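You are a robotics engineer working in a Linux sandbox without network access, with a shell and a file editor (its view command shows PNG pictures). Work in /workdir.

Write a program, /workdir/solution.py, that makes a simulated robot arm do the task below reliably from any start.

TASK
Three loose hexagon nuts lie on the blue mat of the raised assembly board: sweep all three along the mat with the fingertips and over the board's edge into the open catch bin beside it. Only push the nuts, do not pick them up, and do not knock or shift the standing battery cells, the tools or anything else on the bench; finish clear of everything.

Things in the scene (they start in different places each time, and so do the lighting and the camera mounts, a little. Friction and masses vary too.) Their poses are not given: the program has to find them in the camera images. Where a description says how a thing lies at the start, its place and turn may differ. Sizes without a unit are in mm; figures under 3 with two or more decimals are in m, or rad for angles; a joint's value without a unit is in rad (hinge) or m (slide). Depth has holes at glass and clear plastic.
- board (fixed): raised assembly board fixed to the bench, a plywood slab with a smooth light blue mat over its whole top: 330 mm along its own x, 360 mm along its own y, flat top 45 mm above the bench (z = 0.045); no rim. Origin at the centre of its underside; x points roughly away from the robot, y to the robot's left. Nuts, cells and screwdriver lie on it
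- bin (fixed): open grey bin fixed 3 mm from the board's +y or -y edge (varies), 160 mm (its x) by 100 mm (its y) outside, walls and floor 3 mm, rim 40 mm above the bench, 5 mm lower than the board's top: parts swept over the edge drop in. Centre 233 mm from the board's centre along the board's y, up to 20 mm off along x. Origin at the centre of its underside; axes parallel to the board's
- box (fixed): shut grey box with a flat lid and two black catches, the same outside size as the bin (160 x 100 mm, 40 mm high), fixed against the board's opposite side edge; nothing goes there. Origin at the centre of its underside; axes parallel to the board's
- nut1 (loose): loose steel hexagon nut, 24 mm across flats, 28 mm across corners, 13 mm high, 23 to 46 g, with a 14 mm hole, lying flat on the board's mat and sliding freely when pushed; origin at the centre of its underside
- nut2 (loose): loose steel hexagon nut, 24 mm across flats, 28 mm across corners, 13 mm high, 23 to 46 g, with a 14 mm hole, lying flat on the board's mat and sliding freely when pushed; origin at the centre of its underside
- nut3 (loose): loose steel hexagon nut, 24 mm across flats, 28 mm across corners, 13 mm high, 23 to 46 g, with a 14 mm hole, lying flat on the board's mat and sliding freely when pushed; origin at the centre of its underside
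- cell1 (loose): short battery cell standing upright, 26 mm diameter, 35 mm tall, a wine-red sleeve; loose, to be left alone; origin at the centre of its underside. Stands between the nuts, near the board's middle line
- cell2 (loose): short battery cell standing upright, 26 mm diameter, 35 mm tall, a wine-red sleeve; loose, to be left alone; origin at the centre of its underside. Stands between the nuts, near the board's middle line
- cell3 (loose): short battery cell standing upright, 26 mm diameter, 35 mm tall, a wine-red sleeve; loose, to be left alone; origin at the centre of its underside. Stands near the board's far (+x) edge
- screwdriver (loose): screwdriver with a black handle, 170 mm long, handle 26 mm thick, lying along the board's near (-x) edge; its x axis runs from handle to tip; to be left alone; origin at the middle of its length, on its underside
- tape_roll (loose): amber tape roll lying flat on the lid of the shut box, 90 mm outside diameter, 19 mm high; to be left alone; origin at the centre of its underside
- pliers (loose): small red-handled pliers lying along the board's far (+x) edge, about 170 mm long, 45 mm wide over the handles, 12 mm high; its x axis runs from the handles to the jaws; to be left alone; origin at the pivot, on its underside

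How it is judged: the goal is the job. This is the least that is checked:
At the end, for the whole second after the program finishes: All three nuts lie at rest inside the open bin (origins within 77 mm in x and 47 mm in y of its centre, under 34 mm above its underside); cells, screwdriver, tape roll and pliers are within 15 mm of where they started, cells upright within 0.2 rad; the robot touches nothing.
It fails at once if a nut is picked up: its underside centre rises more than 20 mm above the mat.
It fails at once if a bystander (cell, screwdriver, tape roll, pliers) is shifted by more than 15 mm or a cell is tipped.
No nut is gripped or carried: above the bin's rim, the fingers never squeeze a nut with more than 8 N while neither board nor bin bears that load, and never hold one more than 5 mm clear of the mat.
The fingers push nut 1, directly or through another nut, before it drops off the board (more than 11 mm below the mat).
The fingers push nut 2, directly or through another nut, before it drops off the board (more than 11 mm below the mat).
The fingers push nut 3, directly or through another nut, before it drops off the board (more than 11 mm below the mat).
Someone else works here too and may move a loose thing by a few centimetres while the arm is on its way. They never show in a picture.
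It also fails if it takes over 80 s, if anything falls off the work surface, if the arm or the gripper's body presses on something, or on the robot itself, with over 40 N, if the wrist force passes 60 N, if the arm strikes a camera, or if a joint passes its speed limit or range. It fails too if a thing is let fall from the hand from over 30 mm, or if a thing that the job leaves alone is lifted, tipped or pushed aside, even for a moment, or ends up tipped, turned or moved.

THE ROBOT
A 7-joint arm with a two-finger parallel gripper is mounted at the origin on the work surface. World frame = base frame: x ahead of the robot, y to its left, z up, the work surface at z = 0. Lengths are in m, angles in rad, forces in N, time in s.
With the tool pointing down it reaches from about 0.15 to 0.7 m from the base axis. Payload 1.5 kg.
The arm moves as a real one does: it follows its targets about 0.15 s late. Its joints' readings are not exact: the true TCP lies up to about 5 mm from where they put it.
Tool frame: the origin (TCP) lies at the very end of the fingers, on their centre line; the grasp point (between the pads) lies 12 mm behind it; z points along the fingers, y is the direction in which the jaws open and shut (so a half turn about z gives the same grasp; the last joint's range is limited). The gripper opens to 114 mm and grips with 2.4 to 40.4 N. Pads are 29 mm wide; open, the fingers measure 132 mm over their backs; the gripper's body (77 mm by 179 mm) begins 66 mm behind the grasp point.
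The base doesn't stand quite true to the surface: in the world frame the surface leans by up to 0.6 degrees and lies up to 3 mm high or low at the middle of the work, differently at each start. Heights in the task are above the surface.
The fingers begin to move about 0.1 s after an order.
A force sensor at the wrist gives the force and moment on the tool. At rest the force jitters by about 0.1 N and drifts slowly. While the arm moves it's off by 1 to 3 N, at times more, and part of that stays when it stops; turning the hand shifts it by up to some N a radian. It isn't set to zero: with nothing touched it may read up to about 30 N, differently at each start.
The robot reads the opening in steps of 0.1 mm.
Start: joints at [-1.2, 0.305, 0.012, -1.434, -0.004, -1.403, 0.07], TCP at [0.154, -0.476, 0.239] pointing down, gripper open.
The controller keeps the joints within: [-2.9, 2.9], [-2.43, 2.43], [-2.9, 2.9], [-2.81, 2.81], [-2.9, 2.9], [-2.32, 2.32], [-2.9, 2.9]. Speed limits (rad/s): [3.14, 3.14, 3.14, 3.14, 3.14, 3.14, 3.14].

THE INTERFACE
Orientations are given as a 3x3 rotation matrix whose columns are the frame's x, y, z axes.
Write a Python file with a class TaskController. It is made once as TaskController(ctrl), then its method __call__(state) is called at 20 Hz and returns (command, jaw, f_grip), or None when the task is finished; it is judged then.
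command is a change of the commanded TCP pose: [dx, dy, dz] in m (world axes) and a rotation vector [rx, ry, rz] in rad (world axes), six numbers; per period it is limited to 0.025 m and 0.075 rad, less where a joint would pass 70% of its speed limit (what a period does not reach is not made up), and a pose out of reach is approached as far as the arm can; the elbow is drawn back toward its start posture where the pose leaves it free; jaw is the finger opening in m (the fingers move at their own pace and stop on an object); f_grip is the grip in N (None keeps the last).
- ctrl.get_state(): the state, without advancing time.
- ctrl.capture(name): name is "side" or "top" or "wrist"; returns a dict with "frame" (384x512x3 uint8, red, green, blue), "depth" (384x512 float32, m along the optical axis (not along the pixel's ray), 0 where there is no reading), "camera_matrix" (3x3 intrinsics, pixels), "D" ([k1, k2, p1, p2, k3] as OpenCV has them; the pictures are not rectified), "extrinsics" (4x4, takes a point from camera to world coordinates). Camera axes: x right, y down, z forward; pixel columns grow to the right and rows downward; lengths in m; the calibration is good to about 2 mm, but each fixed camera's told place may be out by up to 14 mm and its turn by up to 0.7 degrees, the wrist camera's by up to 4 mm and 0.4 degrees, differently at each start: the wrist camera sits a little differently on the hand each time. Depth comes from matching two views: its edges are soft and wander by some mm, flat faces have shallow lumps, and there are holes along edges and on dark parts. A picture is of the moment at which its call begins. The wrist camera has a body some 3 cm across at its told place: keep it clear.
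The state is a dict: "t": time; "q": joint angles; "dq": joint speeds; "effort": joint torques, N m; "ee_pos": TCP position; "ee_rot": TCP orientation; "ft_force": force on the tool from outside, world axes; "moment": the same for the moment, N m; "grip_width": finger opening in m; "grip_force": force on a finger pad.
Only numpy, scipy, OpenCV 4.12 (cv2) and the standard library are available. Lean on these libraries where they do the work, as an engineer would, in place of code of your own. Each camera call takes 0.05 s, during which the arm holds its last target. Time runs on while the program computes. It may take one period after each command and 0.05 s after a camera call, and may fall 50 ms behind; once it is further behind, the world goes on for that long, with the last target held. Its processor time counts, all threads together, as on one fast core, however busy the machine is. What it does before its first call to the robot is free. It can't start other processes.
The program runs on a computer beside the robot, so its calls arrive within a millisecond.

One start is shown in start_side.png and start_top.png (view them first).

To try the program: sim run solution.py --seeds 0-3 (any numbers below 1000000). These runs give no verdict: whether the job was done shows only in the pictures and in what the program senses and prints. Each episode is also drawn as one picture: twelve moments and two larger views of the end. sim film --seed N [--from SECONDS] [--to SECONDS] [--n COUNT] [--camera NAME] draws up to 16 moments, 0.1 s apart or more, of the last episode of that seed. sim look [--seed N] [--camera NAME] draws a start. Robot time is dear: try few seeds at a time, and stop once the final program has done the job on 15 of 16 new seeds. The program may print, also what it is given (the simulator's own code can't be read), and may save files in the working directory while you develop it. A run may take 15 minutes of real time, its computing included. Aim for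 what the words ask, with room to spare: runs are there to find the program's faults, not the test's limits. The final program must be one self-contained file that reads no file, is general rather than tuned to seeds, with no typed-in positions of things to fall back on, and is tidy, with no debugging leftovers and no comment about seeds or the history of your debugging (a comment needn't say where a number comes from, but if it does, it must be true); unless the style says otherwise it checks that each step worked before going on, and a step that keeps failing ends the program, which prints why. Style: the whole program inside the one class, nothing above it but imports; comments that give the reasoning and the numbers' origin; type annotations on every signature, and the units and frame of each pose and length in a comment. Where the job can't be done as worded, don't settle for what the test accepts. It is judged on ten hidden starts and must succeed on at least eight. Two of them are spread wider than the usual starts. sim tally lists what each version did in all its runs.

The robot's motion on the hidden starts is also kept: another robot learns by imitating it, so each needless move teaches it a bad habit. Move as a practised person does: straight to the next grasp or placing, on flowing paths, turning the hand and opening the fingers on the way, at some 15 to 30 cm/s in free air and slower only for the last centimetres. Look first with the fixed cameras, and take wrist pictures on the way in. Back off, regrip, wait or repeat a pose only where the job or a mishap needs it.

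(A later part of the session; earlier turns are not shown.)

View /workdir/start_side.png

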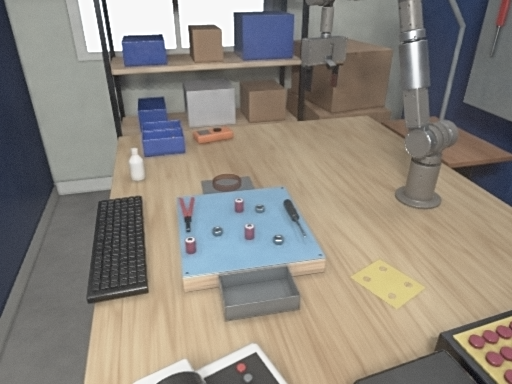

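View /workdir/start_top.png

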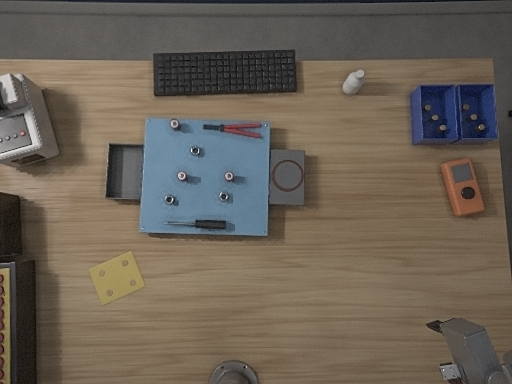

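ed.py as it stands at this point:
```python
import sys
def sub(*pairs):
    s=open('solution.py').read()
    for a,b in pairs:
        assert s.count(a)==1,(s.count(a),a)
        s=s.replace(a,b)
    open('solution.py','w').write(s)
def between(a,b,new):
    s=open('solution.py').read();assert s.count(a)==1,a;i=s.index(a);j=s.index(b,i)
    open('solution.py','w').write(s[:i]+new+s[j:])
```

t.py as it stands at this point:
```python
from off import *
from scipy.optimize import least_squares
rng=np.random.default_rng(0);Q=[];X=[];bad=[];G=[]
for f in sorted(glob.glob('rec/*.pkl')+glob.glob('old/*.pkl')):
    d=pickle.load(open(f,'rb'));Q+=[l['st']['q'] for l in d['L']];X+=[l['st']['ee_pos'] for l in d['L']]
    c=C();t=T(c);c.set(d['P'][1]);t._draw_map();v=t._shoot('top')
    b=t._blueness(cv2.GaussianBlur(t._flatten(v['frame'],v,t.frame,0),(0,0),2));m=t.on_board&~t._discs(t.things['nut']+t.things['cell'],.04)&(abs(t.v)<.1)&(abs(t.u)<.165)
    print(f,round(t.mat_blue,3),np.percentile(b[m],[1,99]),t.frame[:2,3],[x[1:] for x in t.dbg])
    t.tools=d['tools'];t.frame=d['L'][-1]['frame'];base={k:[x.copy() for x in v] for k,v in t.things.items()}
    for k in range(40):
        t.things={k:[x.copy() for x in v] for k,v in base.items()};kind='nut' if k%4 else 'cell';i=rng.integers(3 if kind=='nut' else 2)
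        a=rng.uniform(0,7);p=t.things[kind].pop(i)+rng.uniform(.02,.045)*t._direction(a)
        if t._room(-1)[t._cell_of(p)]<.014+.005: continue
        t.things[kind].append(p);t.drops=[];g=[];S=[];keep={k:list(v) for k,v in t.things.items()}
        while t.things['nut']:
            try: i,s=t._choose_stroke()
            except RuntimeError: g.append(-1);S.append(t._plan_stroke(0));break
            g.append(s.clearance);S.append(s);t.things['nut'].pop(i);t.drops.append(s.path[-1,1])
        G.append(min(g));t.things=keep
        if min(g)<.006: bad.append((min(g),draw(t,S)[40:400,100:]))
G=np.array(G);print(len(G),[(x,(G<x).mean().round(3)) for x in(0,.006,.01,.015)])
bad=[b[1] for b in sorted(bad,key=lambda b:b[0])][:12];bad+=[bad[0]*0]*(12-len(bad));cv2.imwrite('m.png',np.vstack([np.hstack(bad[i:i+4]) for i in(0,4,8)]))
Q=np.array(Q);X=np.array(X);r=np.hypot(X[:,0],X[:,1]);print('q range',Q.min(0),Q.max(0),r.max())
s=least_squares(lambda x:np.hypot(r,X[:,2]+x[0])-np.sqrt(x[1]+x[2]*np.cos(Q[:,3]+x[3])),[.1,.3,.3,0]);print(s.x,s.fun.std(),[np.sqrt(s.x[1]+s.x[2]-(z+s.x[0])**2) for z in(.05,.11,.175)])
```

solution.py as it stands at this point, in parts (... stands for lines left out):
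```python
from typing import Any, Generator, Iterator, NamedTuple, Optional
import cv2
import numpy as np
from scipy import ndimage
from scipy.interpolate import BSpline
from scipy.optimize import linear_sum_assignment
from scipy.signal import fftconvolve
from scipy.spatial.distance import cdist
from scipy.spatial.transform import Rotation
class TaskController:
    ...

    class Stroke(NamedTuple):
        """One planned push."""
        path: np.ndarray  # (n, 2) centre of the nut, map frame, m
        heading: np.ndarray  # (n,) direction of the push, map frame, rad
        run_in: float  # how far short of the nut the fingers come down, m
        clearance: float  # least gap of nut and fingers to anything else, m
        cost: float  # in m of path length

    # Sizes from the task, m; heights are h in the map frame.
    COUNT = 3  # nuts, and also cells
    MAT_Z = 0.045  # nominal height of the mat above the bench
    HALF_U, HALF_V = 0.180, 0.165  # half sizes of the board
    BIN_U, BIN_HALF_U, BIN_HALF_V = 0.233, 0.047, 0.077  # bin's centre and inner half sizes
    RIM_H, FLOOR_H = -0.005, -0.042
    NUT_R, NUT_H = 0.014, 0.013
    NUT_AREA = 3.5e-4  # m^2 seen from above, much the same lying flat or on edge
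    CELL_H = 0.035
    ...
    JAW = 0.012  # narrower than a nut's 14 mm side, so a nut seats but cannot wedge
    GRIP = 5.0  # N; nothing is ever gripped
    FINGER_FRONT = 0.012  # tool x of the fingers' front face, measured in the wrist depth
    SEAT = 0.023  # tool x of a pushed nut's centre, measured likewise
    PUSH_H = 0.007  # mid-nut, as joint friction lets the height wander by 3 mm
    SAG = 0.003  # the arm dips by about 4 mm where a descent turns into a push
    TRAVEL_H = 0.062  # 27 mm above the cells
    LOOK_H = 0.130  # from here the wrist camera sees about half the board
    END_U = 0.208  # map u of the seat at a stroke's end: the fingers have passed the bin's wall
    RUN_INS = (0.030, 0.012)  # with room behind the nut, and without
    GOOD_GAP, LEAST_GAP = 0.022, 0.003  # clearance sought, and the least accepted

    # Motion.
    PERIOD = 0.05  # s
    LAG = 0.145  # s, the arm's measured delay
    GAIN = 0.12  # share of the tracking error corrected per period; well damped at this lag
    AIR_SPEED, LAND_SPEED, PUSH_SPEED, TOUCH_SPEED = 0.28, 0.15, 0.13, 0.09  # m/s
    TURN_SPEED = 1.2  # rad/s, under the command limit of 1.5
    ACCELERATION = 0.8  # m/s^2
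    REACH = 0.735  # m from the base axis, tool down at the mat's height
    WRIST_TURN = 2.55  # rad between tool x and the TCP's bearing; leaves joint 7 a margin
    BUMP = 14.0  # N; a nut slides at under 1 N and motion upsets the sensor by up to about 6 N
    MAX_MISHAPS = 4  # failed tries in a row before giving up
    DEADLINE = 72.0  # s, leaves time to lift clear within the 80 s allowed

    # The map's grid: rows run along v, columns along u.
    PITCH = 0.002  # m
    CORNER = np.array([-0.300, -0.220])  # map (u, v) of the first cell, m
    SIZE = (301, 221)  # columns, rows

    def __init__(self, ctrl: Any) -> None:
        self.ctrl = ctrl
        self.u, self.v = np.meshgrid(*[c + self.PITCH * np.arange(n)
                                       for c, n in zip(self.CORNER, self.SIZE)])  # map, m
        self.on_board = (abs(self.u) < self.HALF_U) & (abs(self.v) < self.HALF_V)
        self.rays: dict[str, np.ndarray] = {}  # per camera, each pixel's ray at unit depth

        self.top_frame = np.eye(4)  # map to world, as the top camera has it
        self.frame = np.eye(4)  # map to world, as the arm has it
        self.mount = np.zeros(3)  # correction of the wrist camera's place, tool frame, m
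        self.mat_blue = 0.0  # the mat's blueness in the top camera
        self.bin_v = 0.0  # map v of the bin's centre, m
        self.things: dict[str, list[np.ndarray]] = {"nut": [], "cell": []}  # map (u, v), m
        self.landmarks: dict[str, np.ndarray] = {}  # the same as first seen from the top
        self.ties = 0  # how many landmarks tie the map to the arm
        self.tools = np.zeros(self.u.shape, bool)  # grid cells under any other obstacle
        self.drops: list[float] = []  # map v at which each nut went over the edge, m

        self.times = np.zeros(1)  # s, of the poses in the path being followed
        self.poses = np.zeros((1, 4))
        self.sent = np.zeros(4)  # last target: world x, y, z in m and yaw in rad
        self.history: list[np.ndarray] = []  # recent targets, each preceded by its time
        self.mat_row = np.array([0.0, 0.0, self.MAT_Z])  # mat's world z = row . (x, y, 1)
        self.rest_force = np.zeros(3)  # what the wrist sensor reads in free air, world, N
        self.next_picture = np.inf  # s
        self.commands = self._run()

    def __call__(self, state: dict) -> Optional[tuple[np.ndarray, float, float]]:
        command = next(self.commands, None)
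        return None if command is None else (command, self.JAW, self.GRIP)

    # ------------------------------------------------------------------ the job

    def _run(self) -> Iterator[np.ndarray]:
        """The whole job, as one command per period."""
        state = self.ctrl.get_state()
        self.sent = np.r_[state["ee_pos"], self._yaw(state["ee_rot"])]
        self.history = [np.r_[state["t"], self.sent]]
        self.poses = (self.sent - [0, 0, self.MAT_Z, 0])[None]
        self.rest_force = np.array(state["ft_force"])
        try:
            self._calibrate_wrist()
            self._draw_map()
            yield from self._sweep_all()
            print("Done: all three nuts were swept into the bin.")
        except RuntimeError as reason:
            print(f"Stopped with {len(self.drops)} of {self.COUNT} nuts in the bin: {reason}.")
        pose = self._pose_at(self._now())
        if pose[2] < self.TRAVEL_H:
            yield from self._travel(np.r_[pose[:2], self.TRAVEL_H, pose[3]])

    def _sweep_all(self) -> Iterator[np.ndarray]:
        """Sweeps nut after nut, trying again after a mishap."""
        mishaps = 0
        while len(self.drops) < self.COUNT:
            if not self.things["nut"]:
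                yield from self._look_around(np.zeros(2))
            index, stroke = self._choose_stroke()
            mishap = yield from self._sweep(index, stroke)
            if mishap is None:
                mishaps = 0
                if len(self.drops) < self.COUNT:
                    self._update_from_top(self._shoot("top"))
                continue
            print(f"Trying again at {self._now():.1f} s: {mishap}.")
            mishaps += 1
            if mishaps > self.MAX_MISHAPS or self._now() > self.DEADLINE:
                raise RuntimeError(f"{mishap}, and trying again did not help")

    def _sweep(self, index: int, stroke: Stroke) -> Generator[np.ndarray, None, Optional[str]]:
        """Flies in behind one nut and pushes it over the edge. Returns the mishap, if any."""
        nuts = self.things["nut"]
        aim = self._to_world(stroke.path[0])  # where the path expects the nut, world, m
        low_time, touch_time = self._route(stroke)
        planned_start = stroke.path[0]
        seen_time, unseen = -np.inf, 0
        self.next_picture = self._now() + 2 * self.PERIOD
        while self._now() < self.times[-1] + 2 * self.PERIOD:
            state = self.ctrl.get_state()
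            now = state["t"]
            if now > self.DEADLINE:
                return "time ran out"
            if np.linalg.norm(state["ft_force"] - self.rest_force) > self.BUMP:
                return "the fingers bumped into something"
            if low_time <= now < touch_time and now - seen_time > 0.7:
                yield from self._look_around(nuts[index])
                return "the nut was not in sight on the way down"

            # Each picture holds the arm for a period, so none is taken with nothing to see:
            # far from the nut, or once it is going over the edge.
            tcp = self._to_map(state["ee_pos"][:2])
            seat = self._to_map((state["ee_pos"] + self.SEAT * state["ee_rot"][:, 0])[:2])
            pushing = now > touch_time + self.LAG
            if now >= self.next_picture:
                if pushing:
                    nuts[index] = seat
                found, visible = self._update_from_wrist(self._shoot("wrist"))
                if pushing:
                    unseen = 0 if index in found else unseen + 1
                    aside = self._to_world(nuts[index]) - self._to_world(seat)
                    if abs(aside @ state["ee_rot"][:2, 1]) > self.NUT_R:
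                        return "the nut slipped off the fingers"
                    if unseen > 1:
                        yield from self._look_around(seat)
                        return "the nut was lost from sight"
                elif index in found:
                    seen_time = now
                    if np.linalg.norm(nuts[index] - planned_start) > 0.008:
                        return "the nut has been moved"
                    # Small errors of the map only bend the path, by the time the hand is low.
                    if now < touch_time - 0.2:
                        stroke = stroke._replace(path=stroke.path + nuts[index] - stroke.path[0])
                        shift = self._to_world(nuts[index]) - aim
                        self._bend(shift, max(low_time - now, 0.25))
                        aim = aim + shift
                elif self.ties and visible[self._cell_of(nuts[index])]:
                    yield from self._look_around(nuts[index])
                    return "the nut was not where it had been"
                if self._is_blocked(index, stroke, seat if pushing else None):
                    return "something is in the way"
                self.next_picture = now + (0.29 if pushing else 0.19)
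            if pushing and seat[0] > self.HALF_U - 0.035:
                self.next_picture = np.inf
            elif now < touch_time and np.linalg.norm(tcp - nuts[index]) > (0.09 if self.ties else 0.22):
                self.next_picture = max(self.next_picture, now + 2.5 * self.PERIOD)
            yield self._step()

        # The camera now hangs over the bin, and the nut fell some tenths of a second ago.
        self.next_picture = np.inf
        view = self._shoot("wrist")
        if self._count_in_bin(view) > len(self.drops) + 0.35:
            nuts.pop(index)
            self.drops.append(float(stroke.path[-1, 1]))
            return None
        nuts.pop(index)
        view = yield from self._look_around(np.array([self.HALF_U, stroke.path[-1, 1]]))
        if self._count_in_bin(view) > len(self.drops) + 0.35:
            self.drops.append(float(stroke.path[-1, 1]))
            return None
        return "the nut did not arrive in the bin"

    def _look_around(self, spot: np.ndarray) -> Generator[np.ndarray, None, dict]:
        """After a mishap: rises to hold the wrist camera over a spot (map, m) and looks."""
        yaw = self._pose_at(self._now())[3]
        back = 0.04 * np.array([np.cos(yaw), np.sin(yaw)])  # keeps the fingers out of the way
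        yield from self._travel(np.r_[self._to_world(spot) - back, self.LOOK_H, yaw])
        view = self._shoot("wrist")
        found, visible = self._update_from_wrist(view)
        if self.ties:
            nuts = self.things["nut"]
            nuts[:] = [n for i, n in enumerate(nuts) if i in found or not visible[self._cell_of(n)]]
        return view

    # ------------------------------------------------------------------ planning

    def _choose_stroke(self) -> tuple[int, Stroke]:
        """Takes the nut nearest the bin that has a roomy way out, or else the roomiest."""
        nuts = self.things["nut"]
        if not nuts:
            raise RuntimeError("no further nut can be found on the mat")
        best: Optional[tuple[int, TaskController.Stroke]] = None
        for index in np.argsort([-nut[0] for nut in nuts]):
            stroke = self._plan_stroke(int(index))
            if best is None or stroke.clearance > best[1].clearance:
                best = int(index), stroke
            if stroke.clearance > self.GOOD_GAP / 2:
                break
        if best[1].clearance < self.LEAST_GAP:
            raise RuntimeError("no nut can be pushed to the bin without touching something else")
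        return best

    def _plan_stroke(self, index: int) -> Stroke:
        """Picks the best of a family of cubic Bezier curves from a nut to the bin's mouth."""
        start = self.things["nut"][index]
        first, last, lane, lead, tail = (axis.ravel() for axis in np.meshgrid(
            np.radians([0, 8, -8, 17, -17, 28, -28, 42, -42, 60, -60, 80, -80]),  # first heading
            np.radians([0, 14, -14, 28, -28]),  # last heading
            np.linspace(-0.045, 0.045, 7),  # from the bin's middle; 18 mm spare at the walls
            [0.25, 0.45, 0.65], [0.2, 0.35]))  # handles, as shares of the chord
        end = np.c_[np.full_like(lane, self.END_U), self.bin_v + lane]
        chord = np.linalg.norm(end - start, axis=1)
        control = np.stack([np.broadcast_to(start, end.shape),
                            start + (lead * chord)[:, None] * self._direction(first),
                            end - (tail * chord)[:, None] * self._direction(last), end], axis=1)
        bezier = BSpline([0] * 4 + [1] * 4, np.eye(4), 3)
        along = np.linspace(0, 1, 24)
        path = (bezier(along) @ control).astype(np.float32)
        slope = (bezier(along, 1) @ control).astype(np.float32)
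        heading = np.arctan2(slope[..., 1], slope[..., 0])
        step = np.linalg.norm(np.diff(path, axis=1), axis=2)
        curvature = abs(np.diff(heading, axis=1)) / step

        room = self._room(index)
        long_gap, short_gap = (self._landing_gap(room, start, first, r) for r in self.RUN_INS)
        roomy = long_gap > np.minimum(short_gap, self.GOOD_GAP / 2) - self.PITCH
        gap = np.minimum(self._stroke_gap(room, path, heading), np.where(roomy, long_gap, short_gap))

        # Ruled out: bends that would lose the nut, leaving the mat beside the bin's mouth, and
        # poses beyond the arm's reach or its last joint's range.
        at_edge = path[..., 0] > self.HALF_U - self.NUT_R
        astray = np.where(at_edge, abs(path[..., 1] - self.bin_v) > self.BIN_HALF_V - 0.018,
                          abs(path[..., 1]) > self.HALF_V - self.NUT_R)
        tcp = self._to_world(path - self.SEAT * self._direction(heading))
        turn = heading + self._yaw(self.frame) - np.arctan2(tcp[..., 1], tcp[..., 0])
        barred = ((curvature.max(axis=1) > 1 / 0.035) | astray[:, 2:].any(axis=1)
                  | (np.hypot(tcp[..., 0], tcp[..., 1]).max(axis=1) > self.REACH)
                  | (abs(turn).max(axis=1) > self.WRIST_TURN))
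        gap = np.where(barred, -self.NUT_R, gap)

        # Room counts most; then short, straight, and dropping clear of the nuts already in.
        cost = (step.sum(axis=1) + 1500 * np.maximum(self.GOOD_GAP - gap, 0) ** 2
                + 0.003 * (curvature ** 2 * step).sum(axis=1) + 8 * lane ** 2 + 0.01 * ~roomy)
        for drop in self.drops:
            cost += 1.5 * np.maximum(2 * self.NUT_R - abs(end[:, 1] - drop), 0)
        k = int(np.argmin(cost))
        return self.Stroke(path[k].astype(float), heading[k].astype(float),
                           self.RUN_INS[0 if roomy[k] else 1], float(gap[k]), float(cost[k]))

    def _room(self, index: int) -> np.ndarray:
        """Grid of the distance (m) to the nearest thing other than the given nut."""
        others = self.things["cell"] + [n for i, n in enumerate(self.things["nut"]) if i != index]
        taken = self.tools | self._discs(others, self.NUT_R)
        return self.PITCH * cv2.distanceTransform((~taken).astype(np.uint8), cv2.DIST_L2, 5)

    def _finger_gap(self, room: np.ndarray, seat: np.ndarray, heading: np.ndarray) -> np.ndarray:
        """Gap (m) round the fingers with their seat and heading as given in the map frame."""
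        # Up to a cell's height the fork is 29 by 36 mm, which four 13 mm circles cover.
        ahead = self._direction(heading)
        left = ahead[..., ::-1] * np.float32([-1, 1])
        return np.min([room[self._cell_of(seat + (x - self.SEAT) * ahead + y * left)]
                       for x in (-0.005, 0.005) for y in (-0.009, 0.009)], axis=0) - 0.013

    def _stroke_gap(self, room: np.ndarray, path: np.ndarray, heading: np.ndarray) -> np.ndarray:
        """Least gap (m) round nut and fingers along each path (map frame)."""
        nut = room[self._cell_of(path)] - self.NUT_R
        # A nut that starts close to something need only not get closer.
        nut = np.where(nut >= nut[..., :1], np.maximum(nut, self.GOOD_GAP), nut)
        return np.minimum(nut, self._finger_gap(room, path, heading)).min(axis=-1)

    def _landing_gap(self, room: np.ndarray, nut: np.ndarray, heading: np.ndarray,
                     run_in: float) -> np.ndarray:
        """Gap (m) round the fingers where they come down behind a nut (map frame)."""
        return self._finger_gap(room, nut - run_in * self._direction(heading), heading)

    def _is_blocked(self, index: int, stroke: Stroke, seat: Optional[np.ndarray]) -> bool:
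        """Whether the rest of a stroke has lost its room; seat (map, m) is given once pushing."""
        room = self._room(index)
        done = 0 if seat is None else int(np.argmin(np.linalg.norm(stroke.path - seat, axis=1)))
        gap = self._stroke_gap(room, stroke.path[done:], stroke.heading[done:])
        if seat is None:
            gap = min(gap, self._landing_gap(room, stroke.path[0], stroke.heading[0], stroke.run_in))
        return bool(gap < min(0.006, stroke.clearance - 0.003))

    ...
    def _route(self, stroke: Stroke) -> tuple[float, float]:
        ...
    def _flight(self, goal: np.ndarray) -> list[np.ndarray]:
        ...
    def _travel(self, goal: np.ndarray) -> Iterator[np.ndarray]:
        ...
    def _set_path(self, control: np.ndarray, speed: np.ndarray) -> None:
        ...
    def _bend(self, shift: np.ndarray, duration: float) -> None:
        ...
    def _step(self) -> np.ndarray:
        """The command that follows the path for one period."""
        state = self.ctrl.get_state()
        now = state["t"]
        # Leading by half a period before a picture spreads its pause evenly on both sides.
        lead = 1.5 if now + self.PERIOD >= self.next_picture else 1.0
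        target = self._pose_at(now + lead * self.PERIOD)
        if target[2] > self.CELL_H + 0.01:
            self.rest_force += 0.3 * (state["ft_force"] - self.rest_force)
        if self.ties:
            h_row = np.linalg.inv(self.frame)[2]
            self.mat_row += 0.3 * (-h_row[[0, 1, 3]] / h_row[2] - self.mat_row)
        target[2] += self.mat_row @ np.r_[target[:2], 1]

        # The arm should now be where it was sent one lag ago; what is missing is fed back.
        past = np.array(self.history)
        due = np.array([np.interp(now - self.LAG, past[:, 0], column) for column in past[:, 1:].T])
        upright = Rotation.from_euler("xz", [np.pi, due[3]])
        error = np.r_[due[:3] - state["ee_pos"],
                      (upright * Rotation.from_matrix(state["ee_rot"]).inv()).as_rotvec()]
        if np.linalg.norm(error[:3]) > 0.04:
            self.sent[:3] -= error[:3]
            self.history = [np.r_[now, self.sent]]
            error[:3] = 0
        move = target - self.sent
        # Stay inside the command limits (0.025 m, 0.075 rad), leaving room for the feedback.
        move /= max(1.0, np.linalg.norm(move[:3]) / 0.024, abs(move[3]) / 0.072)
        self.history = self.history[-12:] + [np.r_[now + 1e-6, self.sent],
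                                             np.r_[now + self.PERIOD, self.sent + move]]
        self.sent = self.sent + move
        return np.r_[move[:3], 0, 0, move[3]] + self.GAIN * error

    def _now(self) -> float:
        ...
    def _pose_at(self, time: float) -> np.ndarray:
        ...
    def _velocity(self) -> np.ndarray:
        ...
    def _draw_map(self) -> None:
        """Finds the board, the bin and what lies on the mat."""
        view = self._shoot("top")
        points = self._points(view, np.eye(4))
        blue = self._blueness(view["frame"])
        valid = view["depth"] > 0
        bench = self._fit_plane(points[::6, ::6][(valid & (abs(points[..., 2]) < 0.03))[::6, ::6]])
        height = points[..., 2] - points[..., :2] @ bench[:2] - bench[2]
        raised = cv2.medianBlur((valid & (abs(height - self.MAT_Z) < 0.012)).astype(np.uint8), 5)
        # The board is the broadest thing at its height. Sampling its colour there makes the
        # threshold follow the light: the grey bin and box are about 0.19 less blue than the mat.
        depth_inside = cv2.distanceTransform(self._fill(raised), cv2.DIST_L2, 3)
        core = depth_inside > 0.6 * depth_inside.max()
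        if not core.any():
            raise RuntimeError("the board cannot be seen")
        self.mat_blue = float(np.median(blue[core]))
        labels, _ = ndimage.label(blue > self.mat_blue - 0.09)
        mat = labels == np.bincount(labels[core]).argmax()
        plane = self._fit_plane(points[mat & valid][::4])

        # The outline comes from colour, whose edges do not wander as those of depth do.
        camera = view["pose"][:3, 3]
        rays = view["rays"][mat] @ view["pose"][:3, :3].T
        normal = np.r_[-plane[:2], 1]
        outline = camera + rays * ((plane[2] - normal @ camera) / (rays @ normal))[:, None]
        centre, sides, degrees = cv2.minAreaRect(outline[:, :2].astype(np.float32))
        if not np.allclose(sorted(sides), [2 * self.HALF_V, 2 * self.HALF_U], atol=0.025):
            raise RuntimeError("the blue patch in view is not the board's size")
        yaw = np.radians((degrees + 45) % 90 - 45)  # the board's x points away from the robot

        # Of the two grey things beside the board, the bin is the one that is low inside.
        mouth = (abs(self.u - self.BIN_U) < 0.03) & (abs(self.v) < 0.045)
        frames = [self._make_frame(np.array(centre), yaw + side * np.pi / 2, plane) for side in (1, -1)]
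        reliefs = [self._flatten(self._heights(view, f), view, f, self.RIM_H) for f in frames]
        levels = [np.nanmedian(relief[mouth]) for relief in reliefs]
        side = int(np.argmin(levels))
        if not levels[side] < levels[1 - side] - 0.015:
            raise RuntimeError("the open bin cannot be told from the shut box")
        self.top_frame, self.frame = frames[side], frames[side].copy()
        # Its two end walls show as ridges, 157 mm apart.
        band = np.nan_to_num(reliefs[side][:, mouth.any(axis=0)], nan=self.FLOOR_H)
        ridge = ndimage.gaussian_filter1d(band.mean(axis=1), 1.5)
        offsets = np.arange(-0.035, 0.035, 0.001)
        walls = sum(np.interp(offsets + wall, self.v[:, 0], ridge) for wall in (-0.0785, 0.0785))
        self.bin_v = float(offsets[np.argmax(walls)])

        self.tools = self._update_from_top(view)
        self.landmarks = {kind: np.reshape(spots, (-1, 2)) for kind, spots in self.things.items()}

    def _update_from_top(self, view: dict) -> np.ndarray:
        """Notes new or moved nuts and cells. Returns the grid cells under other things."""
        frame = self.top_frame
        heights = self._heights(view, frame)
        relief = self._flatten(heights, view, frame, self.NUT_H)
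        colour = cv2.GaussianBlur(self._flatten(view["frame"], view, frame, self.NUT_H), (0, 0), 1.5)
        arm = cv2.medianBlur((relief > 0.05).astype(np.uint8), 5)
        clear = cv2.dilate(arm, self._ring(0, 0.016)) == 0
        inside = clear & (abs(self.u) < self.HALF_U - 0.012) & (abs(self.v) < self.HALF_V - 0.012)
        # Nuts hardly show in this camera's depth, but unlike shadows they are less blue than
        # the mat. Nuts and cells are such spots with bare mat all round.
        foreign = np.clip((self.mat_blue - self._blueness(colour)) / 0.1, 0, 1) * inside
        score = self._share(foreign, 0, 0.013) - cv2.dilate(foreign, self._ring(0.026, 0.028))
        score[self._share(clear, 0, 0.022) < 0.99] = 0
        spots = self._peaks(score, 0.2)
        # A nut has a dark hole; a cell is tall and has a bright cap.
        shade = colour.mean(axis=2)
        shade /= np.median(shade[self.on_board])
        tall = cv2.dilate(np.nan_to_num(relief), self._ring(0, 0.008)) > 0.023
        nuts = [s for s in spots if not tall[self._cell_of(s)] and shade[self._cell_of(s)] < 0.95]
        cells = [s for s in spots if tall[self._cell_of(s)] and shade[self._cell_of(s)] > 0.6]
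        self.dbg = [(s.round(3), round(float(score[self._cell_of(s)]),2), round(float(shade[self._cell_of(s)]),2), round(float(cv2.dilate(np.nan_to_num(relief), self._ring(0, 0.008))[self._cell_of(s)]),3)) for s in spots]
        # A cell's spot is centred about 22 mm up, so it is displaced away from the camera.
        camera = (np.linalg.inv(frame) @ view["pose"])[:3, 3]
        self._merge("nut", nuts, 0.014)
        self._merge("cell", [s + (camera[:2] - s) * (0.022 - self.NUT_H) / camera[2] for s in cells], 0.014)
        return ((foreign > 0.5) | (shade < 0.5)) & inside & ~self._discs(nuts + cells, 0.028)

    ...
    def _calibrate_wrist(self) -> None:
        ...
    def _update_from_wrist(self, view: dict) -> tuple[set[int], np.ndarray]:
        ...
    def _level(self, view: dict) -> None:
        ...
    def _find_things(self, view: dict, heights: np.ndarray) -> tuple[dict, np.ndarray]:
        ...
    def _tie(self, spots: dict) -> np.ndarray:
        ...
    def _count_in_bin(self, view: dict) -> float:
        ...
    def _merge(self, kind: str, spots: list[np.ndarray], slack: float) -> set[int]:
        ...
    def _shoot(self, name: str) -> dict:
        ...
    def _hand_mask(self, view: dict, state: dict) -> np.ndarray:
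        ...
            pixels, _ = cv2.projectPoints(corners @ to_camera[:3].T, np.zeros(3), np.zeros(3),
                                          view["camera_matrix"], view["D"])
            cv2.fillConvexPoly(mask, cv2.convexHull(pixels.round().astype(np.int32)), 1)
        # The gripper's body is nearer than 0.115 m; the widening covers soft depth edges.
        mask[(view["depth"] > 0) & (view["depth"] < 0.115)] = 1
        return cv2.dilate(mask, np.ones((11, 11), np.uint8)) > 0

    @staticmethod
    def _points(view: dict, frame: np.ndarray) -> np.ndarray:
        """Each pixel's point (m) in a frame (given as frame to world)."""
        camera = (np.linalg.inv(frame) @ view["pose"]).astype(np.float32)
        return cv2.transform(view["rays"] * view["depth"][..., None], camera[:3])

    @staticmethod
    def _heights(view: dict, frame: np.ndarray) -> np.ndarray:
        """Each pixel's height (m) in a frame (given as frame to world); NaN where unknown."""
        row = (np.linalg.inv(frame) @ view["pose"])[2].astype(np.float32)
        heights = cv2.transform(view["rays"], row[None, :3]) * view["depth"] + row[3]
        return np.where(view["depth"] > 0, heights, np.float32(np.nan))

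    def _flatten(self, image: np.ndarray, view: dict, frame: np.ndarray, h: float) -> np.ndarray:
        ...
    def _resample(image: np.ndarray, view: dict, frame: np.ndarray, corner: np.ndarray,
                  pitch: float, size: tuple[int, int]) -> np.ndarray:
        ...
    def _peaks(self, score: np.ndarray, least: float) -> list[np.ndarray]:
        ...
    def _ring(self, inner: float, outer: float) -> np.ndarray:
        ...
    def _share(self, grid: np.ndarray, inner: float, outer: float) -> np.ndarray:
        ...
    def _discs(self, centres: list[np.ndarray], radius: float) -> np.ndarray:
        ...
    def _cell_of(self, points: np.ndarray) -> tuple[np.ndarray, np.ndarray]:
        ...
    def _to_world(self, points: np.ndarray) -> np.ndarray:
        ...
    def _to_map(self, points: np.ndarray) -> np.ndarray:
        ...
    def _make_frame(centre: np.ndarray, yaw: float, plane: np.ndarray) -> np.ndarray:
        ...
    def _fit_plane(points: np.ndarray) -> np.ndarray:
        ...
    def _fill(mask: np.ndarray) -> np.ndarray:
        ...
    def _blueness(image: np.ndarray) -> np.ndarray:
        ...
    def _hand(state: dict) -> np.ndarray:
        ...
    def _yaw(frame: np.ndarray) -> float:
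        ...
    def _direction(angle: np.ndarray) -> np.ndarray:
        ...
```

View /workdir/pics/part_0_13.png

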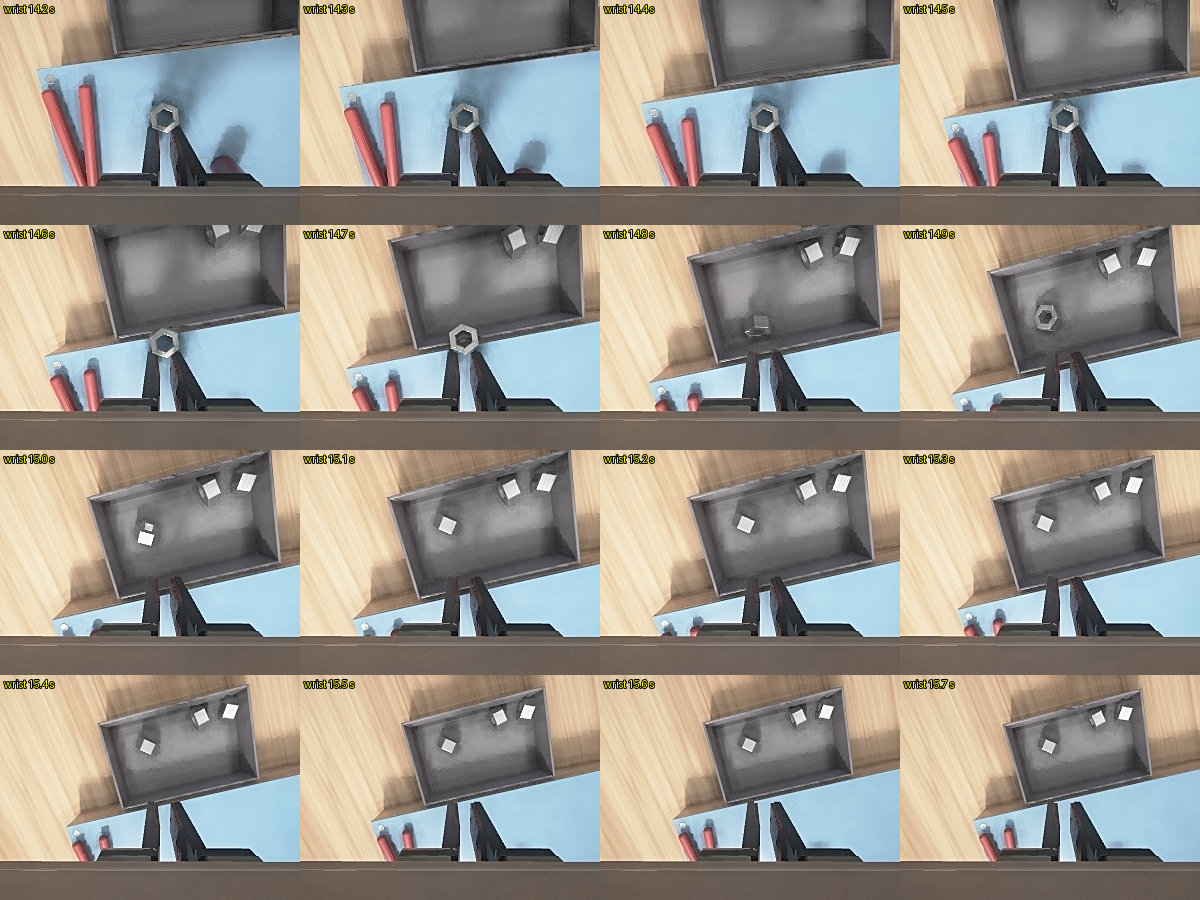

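```bash
cd /workdir; python3 - <<'E'
import pickle,glob,numpy as np
D=[]
for f in glob.glob('rec/*.pkl')+glob.glob('old/*.pkl'):
    for l in pickle.load(open(f,'rb'))['L']:
        s=l['st'];R=s['ee_rot'];p=s['ee_pos']
        if p[2]<.12:D.append((np.arctan2(R[1,0],R[0,0])-np.arctan2(p[1],p[0]),s['q'][6]))
D=np.array(D)
for m in(D[:,0]>0,D[:,0]<0):print(D[m,0].min(),D[m,0].max(),np.percentile(D[m].sum(1),[0,50,100]))
from ed import *
between("    def _run(","    # ------------------------------------------------------------------ planning",'''    def _run(self) -> Iterator[np.ndarray]:
        """The whole job, as one command per period."""
        state = self.ctrl.get_state()
        self.sent = np.r_[state["ee_pos"], self._yaw(state["ee_rot"])]
        self.history = [np.r_[state["t"], self.sent]]
        self.poses = (self.sent - [0, 0, self.MAT_Z, 0])[None]
        self.rest_force = np.array(state["ft_force"])
        try:
            self._calibrate_wrist()
            self._draw_map()
            yield from self._sweep_all()
            print("Done: all three nuts were swept into the bin.")
        except RuntimeError as reason:
            print(f"Stopped with {len(self.drops)} of {self.COUNT} nuts seen in the bin: {reason}.")
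        # Lifting clear takes longer than the last nut needs to stop tumbling (about 0.5 s).
        pose = self._pose_at(self._now())
        yield from self._travel(np.r_[pose[:2], max(pose[2], self.CLEAR_H), pose[3]])

    def _sweep_all(self) -> Iterator[np.ndarray]:
        """Sweeps nut after nut, trying again after a mishap."""
        mishaps = 0
        while len(self.drops) < self.COUNT:
            if self._now() > self.DEADLINE:
                raise RuntimeError("time ran out")
            try:
                yield from self._sweep_one()
                mishaps = 0
            except self.Mishap as mishap:
                mishaps += 1
                if mishaps > self.MAX_MISHAPS:
                    raise RuntimeError(f"{mishap.reason}, and trying again did not help") from None
                print(f"Planning again at {self._now():.1f} s: {mishap.reason}.")
                if mishap.spot is not None:
                    yield from self._look_at(mishap.spot)

    def _sweep_one(self) -> Iterator[np.ndarray]:
        """Sweeps the next nut into the bin, in one unbroken motion."""
        index, stroke = self._choose_stroke()
        low_time, touch_time = self._route(stroke)
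        stroke = yield from self._approach(index, stroke, low_time, touch_time)
        yield from self._push(index, stroke)
        yield from self._confirm_drop(index, stroke)
        if len(self.drops) < self.COUNT:
            # The arm is off to one side, so the top camera can spot what has been moved.
            self._update_from_top(self._shoot("top"))

    def _approach(self, index: int, stroke: Stroke, low_time: float,
                  touch_time: float) -> Generator[np.ndarray, None, Stroke]:
        """Flies in behind a nut, steering by wrist pictures. Returns the stroke as corrected.

        The target is nearly down at low_time and meets the nut at touch_time (s).
        """
        nuts = self.things["nut"]
        planned = stroke.path[0]  # map, m
        aim = self._to_world(planned)  # where the path expects the nut, world, m
        seen_time = -np.inf
        self.next_picture = self._now() + 2 * self.PERIOD
        while (now := self._now()) < touch_time + self.LAG:
            self._check_force(nuts[index])
            if now >= low_time and now - seen_time > 0.7:
                raise self.Mishap("the nut was not in sight on the way down", nuts[index])
            if now >= self.next_picture:
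                found, visible = self._update_from_wrist(self._shoot("wrist"))
                self.next_picture = now + 3.5 * self.PERIOD
                if index in found:
                    seen_time = now
                    if np.linalg.norm(nuts[index] - planned) > 0.010:
                        raise self.Mishap("the nut has been moved", None)
                    if now < touch_time - 0.2:
                        # The map's small errors only bend the path, by the time the hand is low.
                        stroke = stroke._replace(path=stroke.path + nuts[index] - stroke.path[0])
                        shift = self._to_world(nuts[index]) - aim
                        self._bend(shift, max(low_time - now, 0.25))
                        aim = aim + shift
                elif self.ties and visible[self._cell_of(nuts[index])]:
                    raise self.Mishap("the nut is not where it was", nuts[index])
                if self._is_blocked(index, stroke, None):
                    raise self.Mishap("something is in the way", None)
            # Each picture holds the arm for a period, so none is taken while the nut is far off.
            distance = np.linalg.norm(self.ctrl.get_state()["ee_pos"][:2] - aim)
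            if distance > (0.09 if self.ties else 0.22):
                self.next_picture = max(self.next_picture, self._now() + 2.5 * self.PERIOD)
            yield self._step()
        return stroke

    def _push(self, index: int, stroke: Stroke) -> Iterator[np.ndarray]:
        """Follows the stroke to its end, watching that the nut stays in the fork."""
        nuts = self.things["nut"]
        unseen = 0
        while (now := self._now()) < self.times[-1] + 2 * self.PERIOD:
            state = self.ctrl.get_state()
            seat = self._to_map((state["ee_pos"] + self.SEAT * state["ee_rot"][:, 0])[:2])
            self._check_force(seat)
            if seat[0] > self.HALF_U - 2 * self.NUT_R:
                self.next_picture = np.inf  # the nut is about to tip over the edge
            if now >= self.next_picture:
                nuts[index] = seat
                found, _ = self._update_from_wrist(self._shoot("wrist"))
                self.next_picture = now + 5.5 * self.PERIOD
                unseen = 0 if index in found else unseen + 1
                aside = (self._to_world(nuts[index]) - self._to_world(seat)) @ state["ee_rot"][:2, 1]
                if unseen > 1 or abs(aside) > self.NUT_R:
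                    raise self.Mishap("the nut slipped off the fingers", nuts[index])
                if self._is_blocked(index, stroke, seat):
                    raise self.Mishap("something is in the way", seat)
            yield self._step()

    def _confirm_drop(self, index: int, stroke: Stroke) -> Iterator[np.ndarray]:
        """Checks from the end of a stroke, where the camera hangs over the bin, that the nut is in."""
        nuts = self.things["nut"]
        nuts.pop(index)
        left = len(nuts)
        view = self._shoot("wrist")
        self._update_from_wrist(view)
        # A nut against a wall shows only about half of its area.
        needed = len(self.drops) + 0.4
        if len(nuts) > left or self._count_in_bin(view) < needed:
            view = yield from self._look_at(stroke.path[-1])
            if len(nuts) > left or self._count_in_bin(view) < needed:
                raise self.Mishap("the nut did not arrive in the bin", None)
        self.drops.append(float(stroke.path[-1, 1]))

    def _check_force(self, spot: np.ndarray) -> None:
        """Breaks off the work at a spot (map, m) if the fingers meet more than a sliding nut."""
        if np.linalg.norm(self.ctrl.get_state()["ft_force"] - self.rest_force) > self.BUMP:
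            raise self.Mishap("the fingers bumped into something", spot)

    def _look_at(self, spot: np.ndarray) -> Generator[np.ndarray, None, dict]:
        """After a mishap: rises to hold the wrist camera over a spot (map, m). Returns its view."""
        yaw = self._pose_at(self._now())[3]
        back = 0.04 * self._direction(yaw)  # keeps the fingers from hiding the spot
        yield from self._travel(np.r_[self._to_world(spot) - back, self.LOOK_H, yaw])
        view = self._shoot("wrist")
        found, visible = self._update_from_wrist(view)
        if self.ties:
            nuts = self.things["nut"]
            nuts[:] = [n for i, n in enumerate(nuts) if i in found or not visible[self._cell_of(n)]]
        return view

''')
between("    def _choose_stroke(","    def _plan_stroke(",'''    def _choose_stroke(self) -> tuple[int, Stroke]:
        """Takes the nut nearest the bin that has a roomy way out, or else the roomiest."""
        nuts = self.things["nut"]
        if not nuts:
            raise self.Mishap("no further nut can be found on the mat", np.zeros(2))
        strokes = {}
        for index in np.argsort([-nut[0] for nut in nuts]).tolist():
            strokes[index] = self._plan_stroke(index)
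            if strokes[index].clearance > self.GOOD_GAP / 2:
                break
        index = list(strokes)[np.argmax([stroke.clearance for stroke in strokes.values()])]
        if strokes[index].clearance < self.LEAST_GAP:
            raise self.Mishap("no nut has a clear way to the bin", nuts[index])
        return index, strokes[index]

''')
between("    def _finger_gap(","    def _stroke_gap(",'''    def _finger_gap(self, room: np.ndarray, seat: np.ndarray, heading: np.ndarray,
                    samples: int) -> np.ndarray:
        """Gap (m) round the fingers for a seat (map, m) and heading, from samples per side."""
        # Up to a cell's height the fork measures 29 mm along the push and 36 mm across.
        ahead = self._direction(heading)
        left = ahead[..., ::-1] * np.float32([-1, 1])
        shares = np.linspace(-0.5, 0.5, samples).tolist()
        return np.min([room[self._cell_of(seat + (0.029 * x - self.SEAT) * ahead + 0.036 * y * left)]
                       for x in shares for y in shares], axis=0)

''')
sub(("""        return np.minimum(nut, self._finger_gap(room, path, heading)).min(axis=-1)""","""        # The fork's corners are enough here, as they sweep out its sides.
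        return np.minimum(nut, self._finger_gap(room, path, heading, 2)).min(axis=-1)"""),
("nut - run_in * self._direction(heading), heading)","nut - run_in * self._direction(heading), heading, 4)"),
("min(0.006, stroke.clearance - 0.003)","min(0.006, stroke.clearance - 0.004, stroke.clearance / 2)"),
("GOOD_GAP, LEAST_GAP = 0.022, 0.003","GOOD_GAP, LEAST_GAP = 0.025, 0.002"),
("        cost: float  # in m of path length\n",'''
    class Mishap(Exception):
        """A step went wrong. The spot (map frame, m), if any, needs a look before going on."""

        def __init__(self, reason: str, spot: Optional[np.ndarray]) -> None:
            super().__init__(reason)
            self.reason, self.spot = reason, spot
'''),
("float(gap[k]), float(cost[k]))","float(gap[k]))"),
("0.003 * (curvature","0.005 * (curvature"),("cost += 1.5 *","cost += 1.0 *"),
("    LOOK_H = 0.130","    CLEAR_H = 0.080  # where the hand finishes\n    LOOK_H = 0.130"),
("REACH = 0.735  # m from the base axis, tool down at the mat's height","REACH = 0.76  # m from the base axis; this low the arm manages more than its stated 0.7"),
("MAX_MISHAPS = 4","MAX_MISHAPS = 5"),
("DEADLINE = 72.0  # s, leaves time to lift clear within the 80 s allowed","DEADLINE = 66.0  # s; a stroke begun by then ends well within the 80 s allowed"),
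("""        if np.linalg.norm(error[:3]) > 0.04:
            self.sent[:3] -= error[:3]
            self.history = [np.r_[now, self.sent]]
            error[:3] = 0
""",""),
("        # Stay inside the command limits (0.025 m, 0.075 rad), leaving room for the feedback.","        # Stay inside the command limits (0.025 m, 0.075 rad); the rest follows next period."),
("""        depth_inside = cv2.distanceTransform(self._fill(raised), cv2.DIST_L2, 3)
        core = depth_inside > 0.6 * depth_inside.max()
""","""        raised = ndimage.binary_fill_holes(raised).astype(np.uint8)
        inset = cv2.distanceTransform(raised, cv2.DIST_L2, 3)
        core = inset > 0.6 * inset.max()
"""),
("""        labels, _ = ndimage.label(blue > self.mat_blue - 0.09)
""","""        labels, _ = ndimage.label((blue > self.mat_blue - 0.09)
                                  & ndimage.binary_dilation(raised, iterations=4))
"""),
("""        foreign = np.clip((self.mat_blue - self._blueness(colour)) / 0.1, 0, 1) * inside
""","""        foreign = np.clip(2 - 2 * self._against_mat(self._blueness(colour), inside), 0, 1) * inside
"""),
("""        shade = colour.mean(axis=2)
        shade /= np.median(shade[self.on_board])
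        tall = cv2.dilate(np.nan_to_num(relief), self._ring(0, 0.008)) > 0.023
""","""        shade = self._against_mat(colour.mean(axis=2), inside)
        relief = np.nan_to_num(relief)
        tall = cv2.dilate(relief, self._ring(0, 0.008)) > 0.023
"""),
("""        return ((foreign > 0.5) | (shade < 0.5)) & inside & ~self._discs(nuts + cells, 0.028)
""",'''        # Black steel takes on the mat's hue; what tells it from a shadow is its height.
        black = (shade < 0.6) & (cv2.GaussianBlur(relief, (0, 0), 2) > 0.003)
        return ((foreign > 0.5) | black) & inside & ~self._discs(nuts + cells, 0.028)

    @staticmethod
    def _against_mat(grid: np.ndarray, inside: np.ndarray) -> np.ndarray:
        """A grid as a share of its median over 8 cm of mat around, which evens out the light."""
        share = np.nan_to_num(grid / np.median(grid[inside]), nan=1)
        levels = np.clip(100 * np.where(inside, share, 1), 20, 255).astype(np.uint8)
        return 100 * share / cv2.medianBlur(levels, 41)
'''),
("        self.mat_blue = 0.0  # the mat's blueness in the top camera\n",""),
("        self.mat_blue = float(np.median(blue[core]))\n",""),
("(blue > self.mat_blue - 0.09)","(blue > np.median(blue[core]) - 0.09)"),
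)
between('''    @staticmethod
    def _fill(''','''    @staticmethod
    def _blueness''','')
s=open('solution.py').read();s='\n'.join(l for l in s.split('\n') if 'self.dbg' not in l);open('solution.py','w').write(s)
E
python3 - <<'E'
s=open('/workdir/t.py').read()
a=s.index("    b=t._blue");b=s.index("    t.tools=d")
s=s[:a]+"    print(f,[len(v) for v in t.things.values()]);M.append(draw(t)[40:400,100:])\n"+s[b:]
s=s.replace("G=[]\n","G=[];M=[]\n",1)[:]
s=s[:s.index("Q=np.array(Q)")]+"M+=[M[0]*0]*2;cv2.imwrite('m2.png',np.vstack([np.hstack(M[i:i+4]) for i in(0,4,8)]))\nt0=time.time();t._plan_stroke(0);print(time.time()-t0)"
s=s.replace("except RuntimeError","except T.Mishap")
open('/workdir/t.py','w').write(s)
E
OMP_NUM_THREADS=1 python3 t.py
```

View /workdir/m2.png

```text
0.33426953641958057 2.370888675948512 [0.03955849 0.1259377  0.25219403]
-2.2233264792727137 -0.8868296467931108 [0.03748225 0.09262218 0.21685101]
old/3684731.pkl [3, 3]
old/3936156.pkl [3, 3]
old/4194347.pkl [3, 3]
old/4256382.pkl [3, 3]
rec/3812975.pkl [3, 3]
rec/3909097.pkl [3, 3]
rec/3930711.pkl [3, 3]
rec/4078381.pkl [3, 3]
rec/4247192.pkl [3, 3]
rec/4291631.pkl [3, 3]
381 [(0, np.float64(0.008)), (0.006, np.float64(0.066)), (0.01, np.float64(0.118)), (0.015, np.float64(0.213))]
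0.015802621841430664
```

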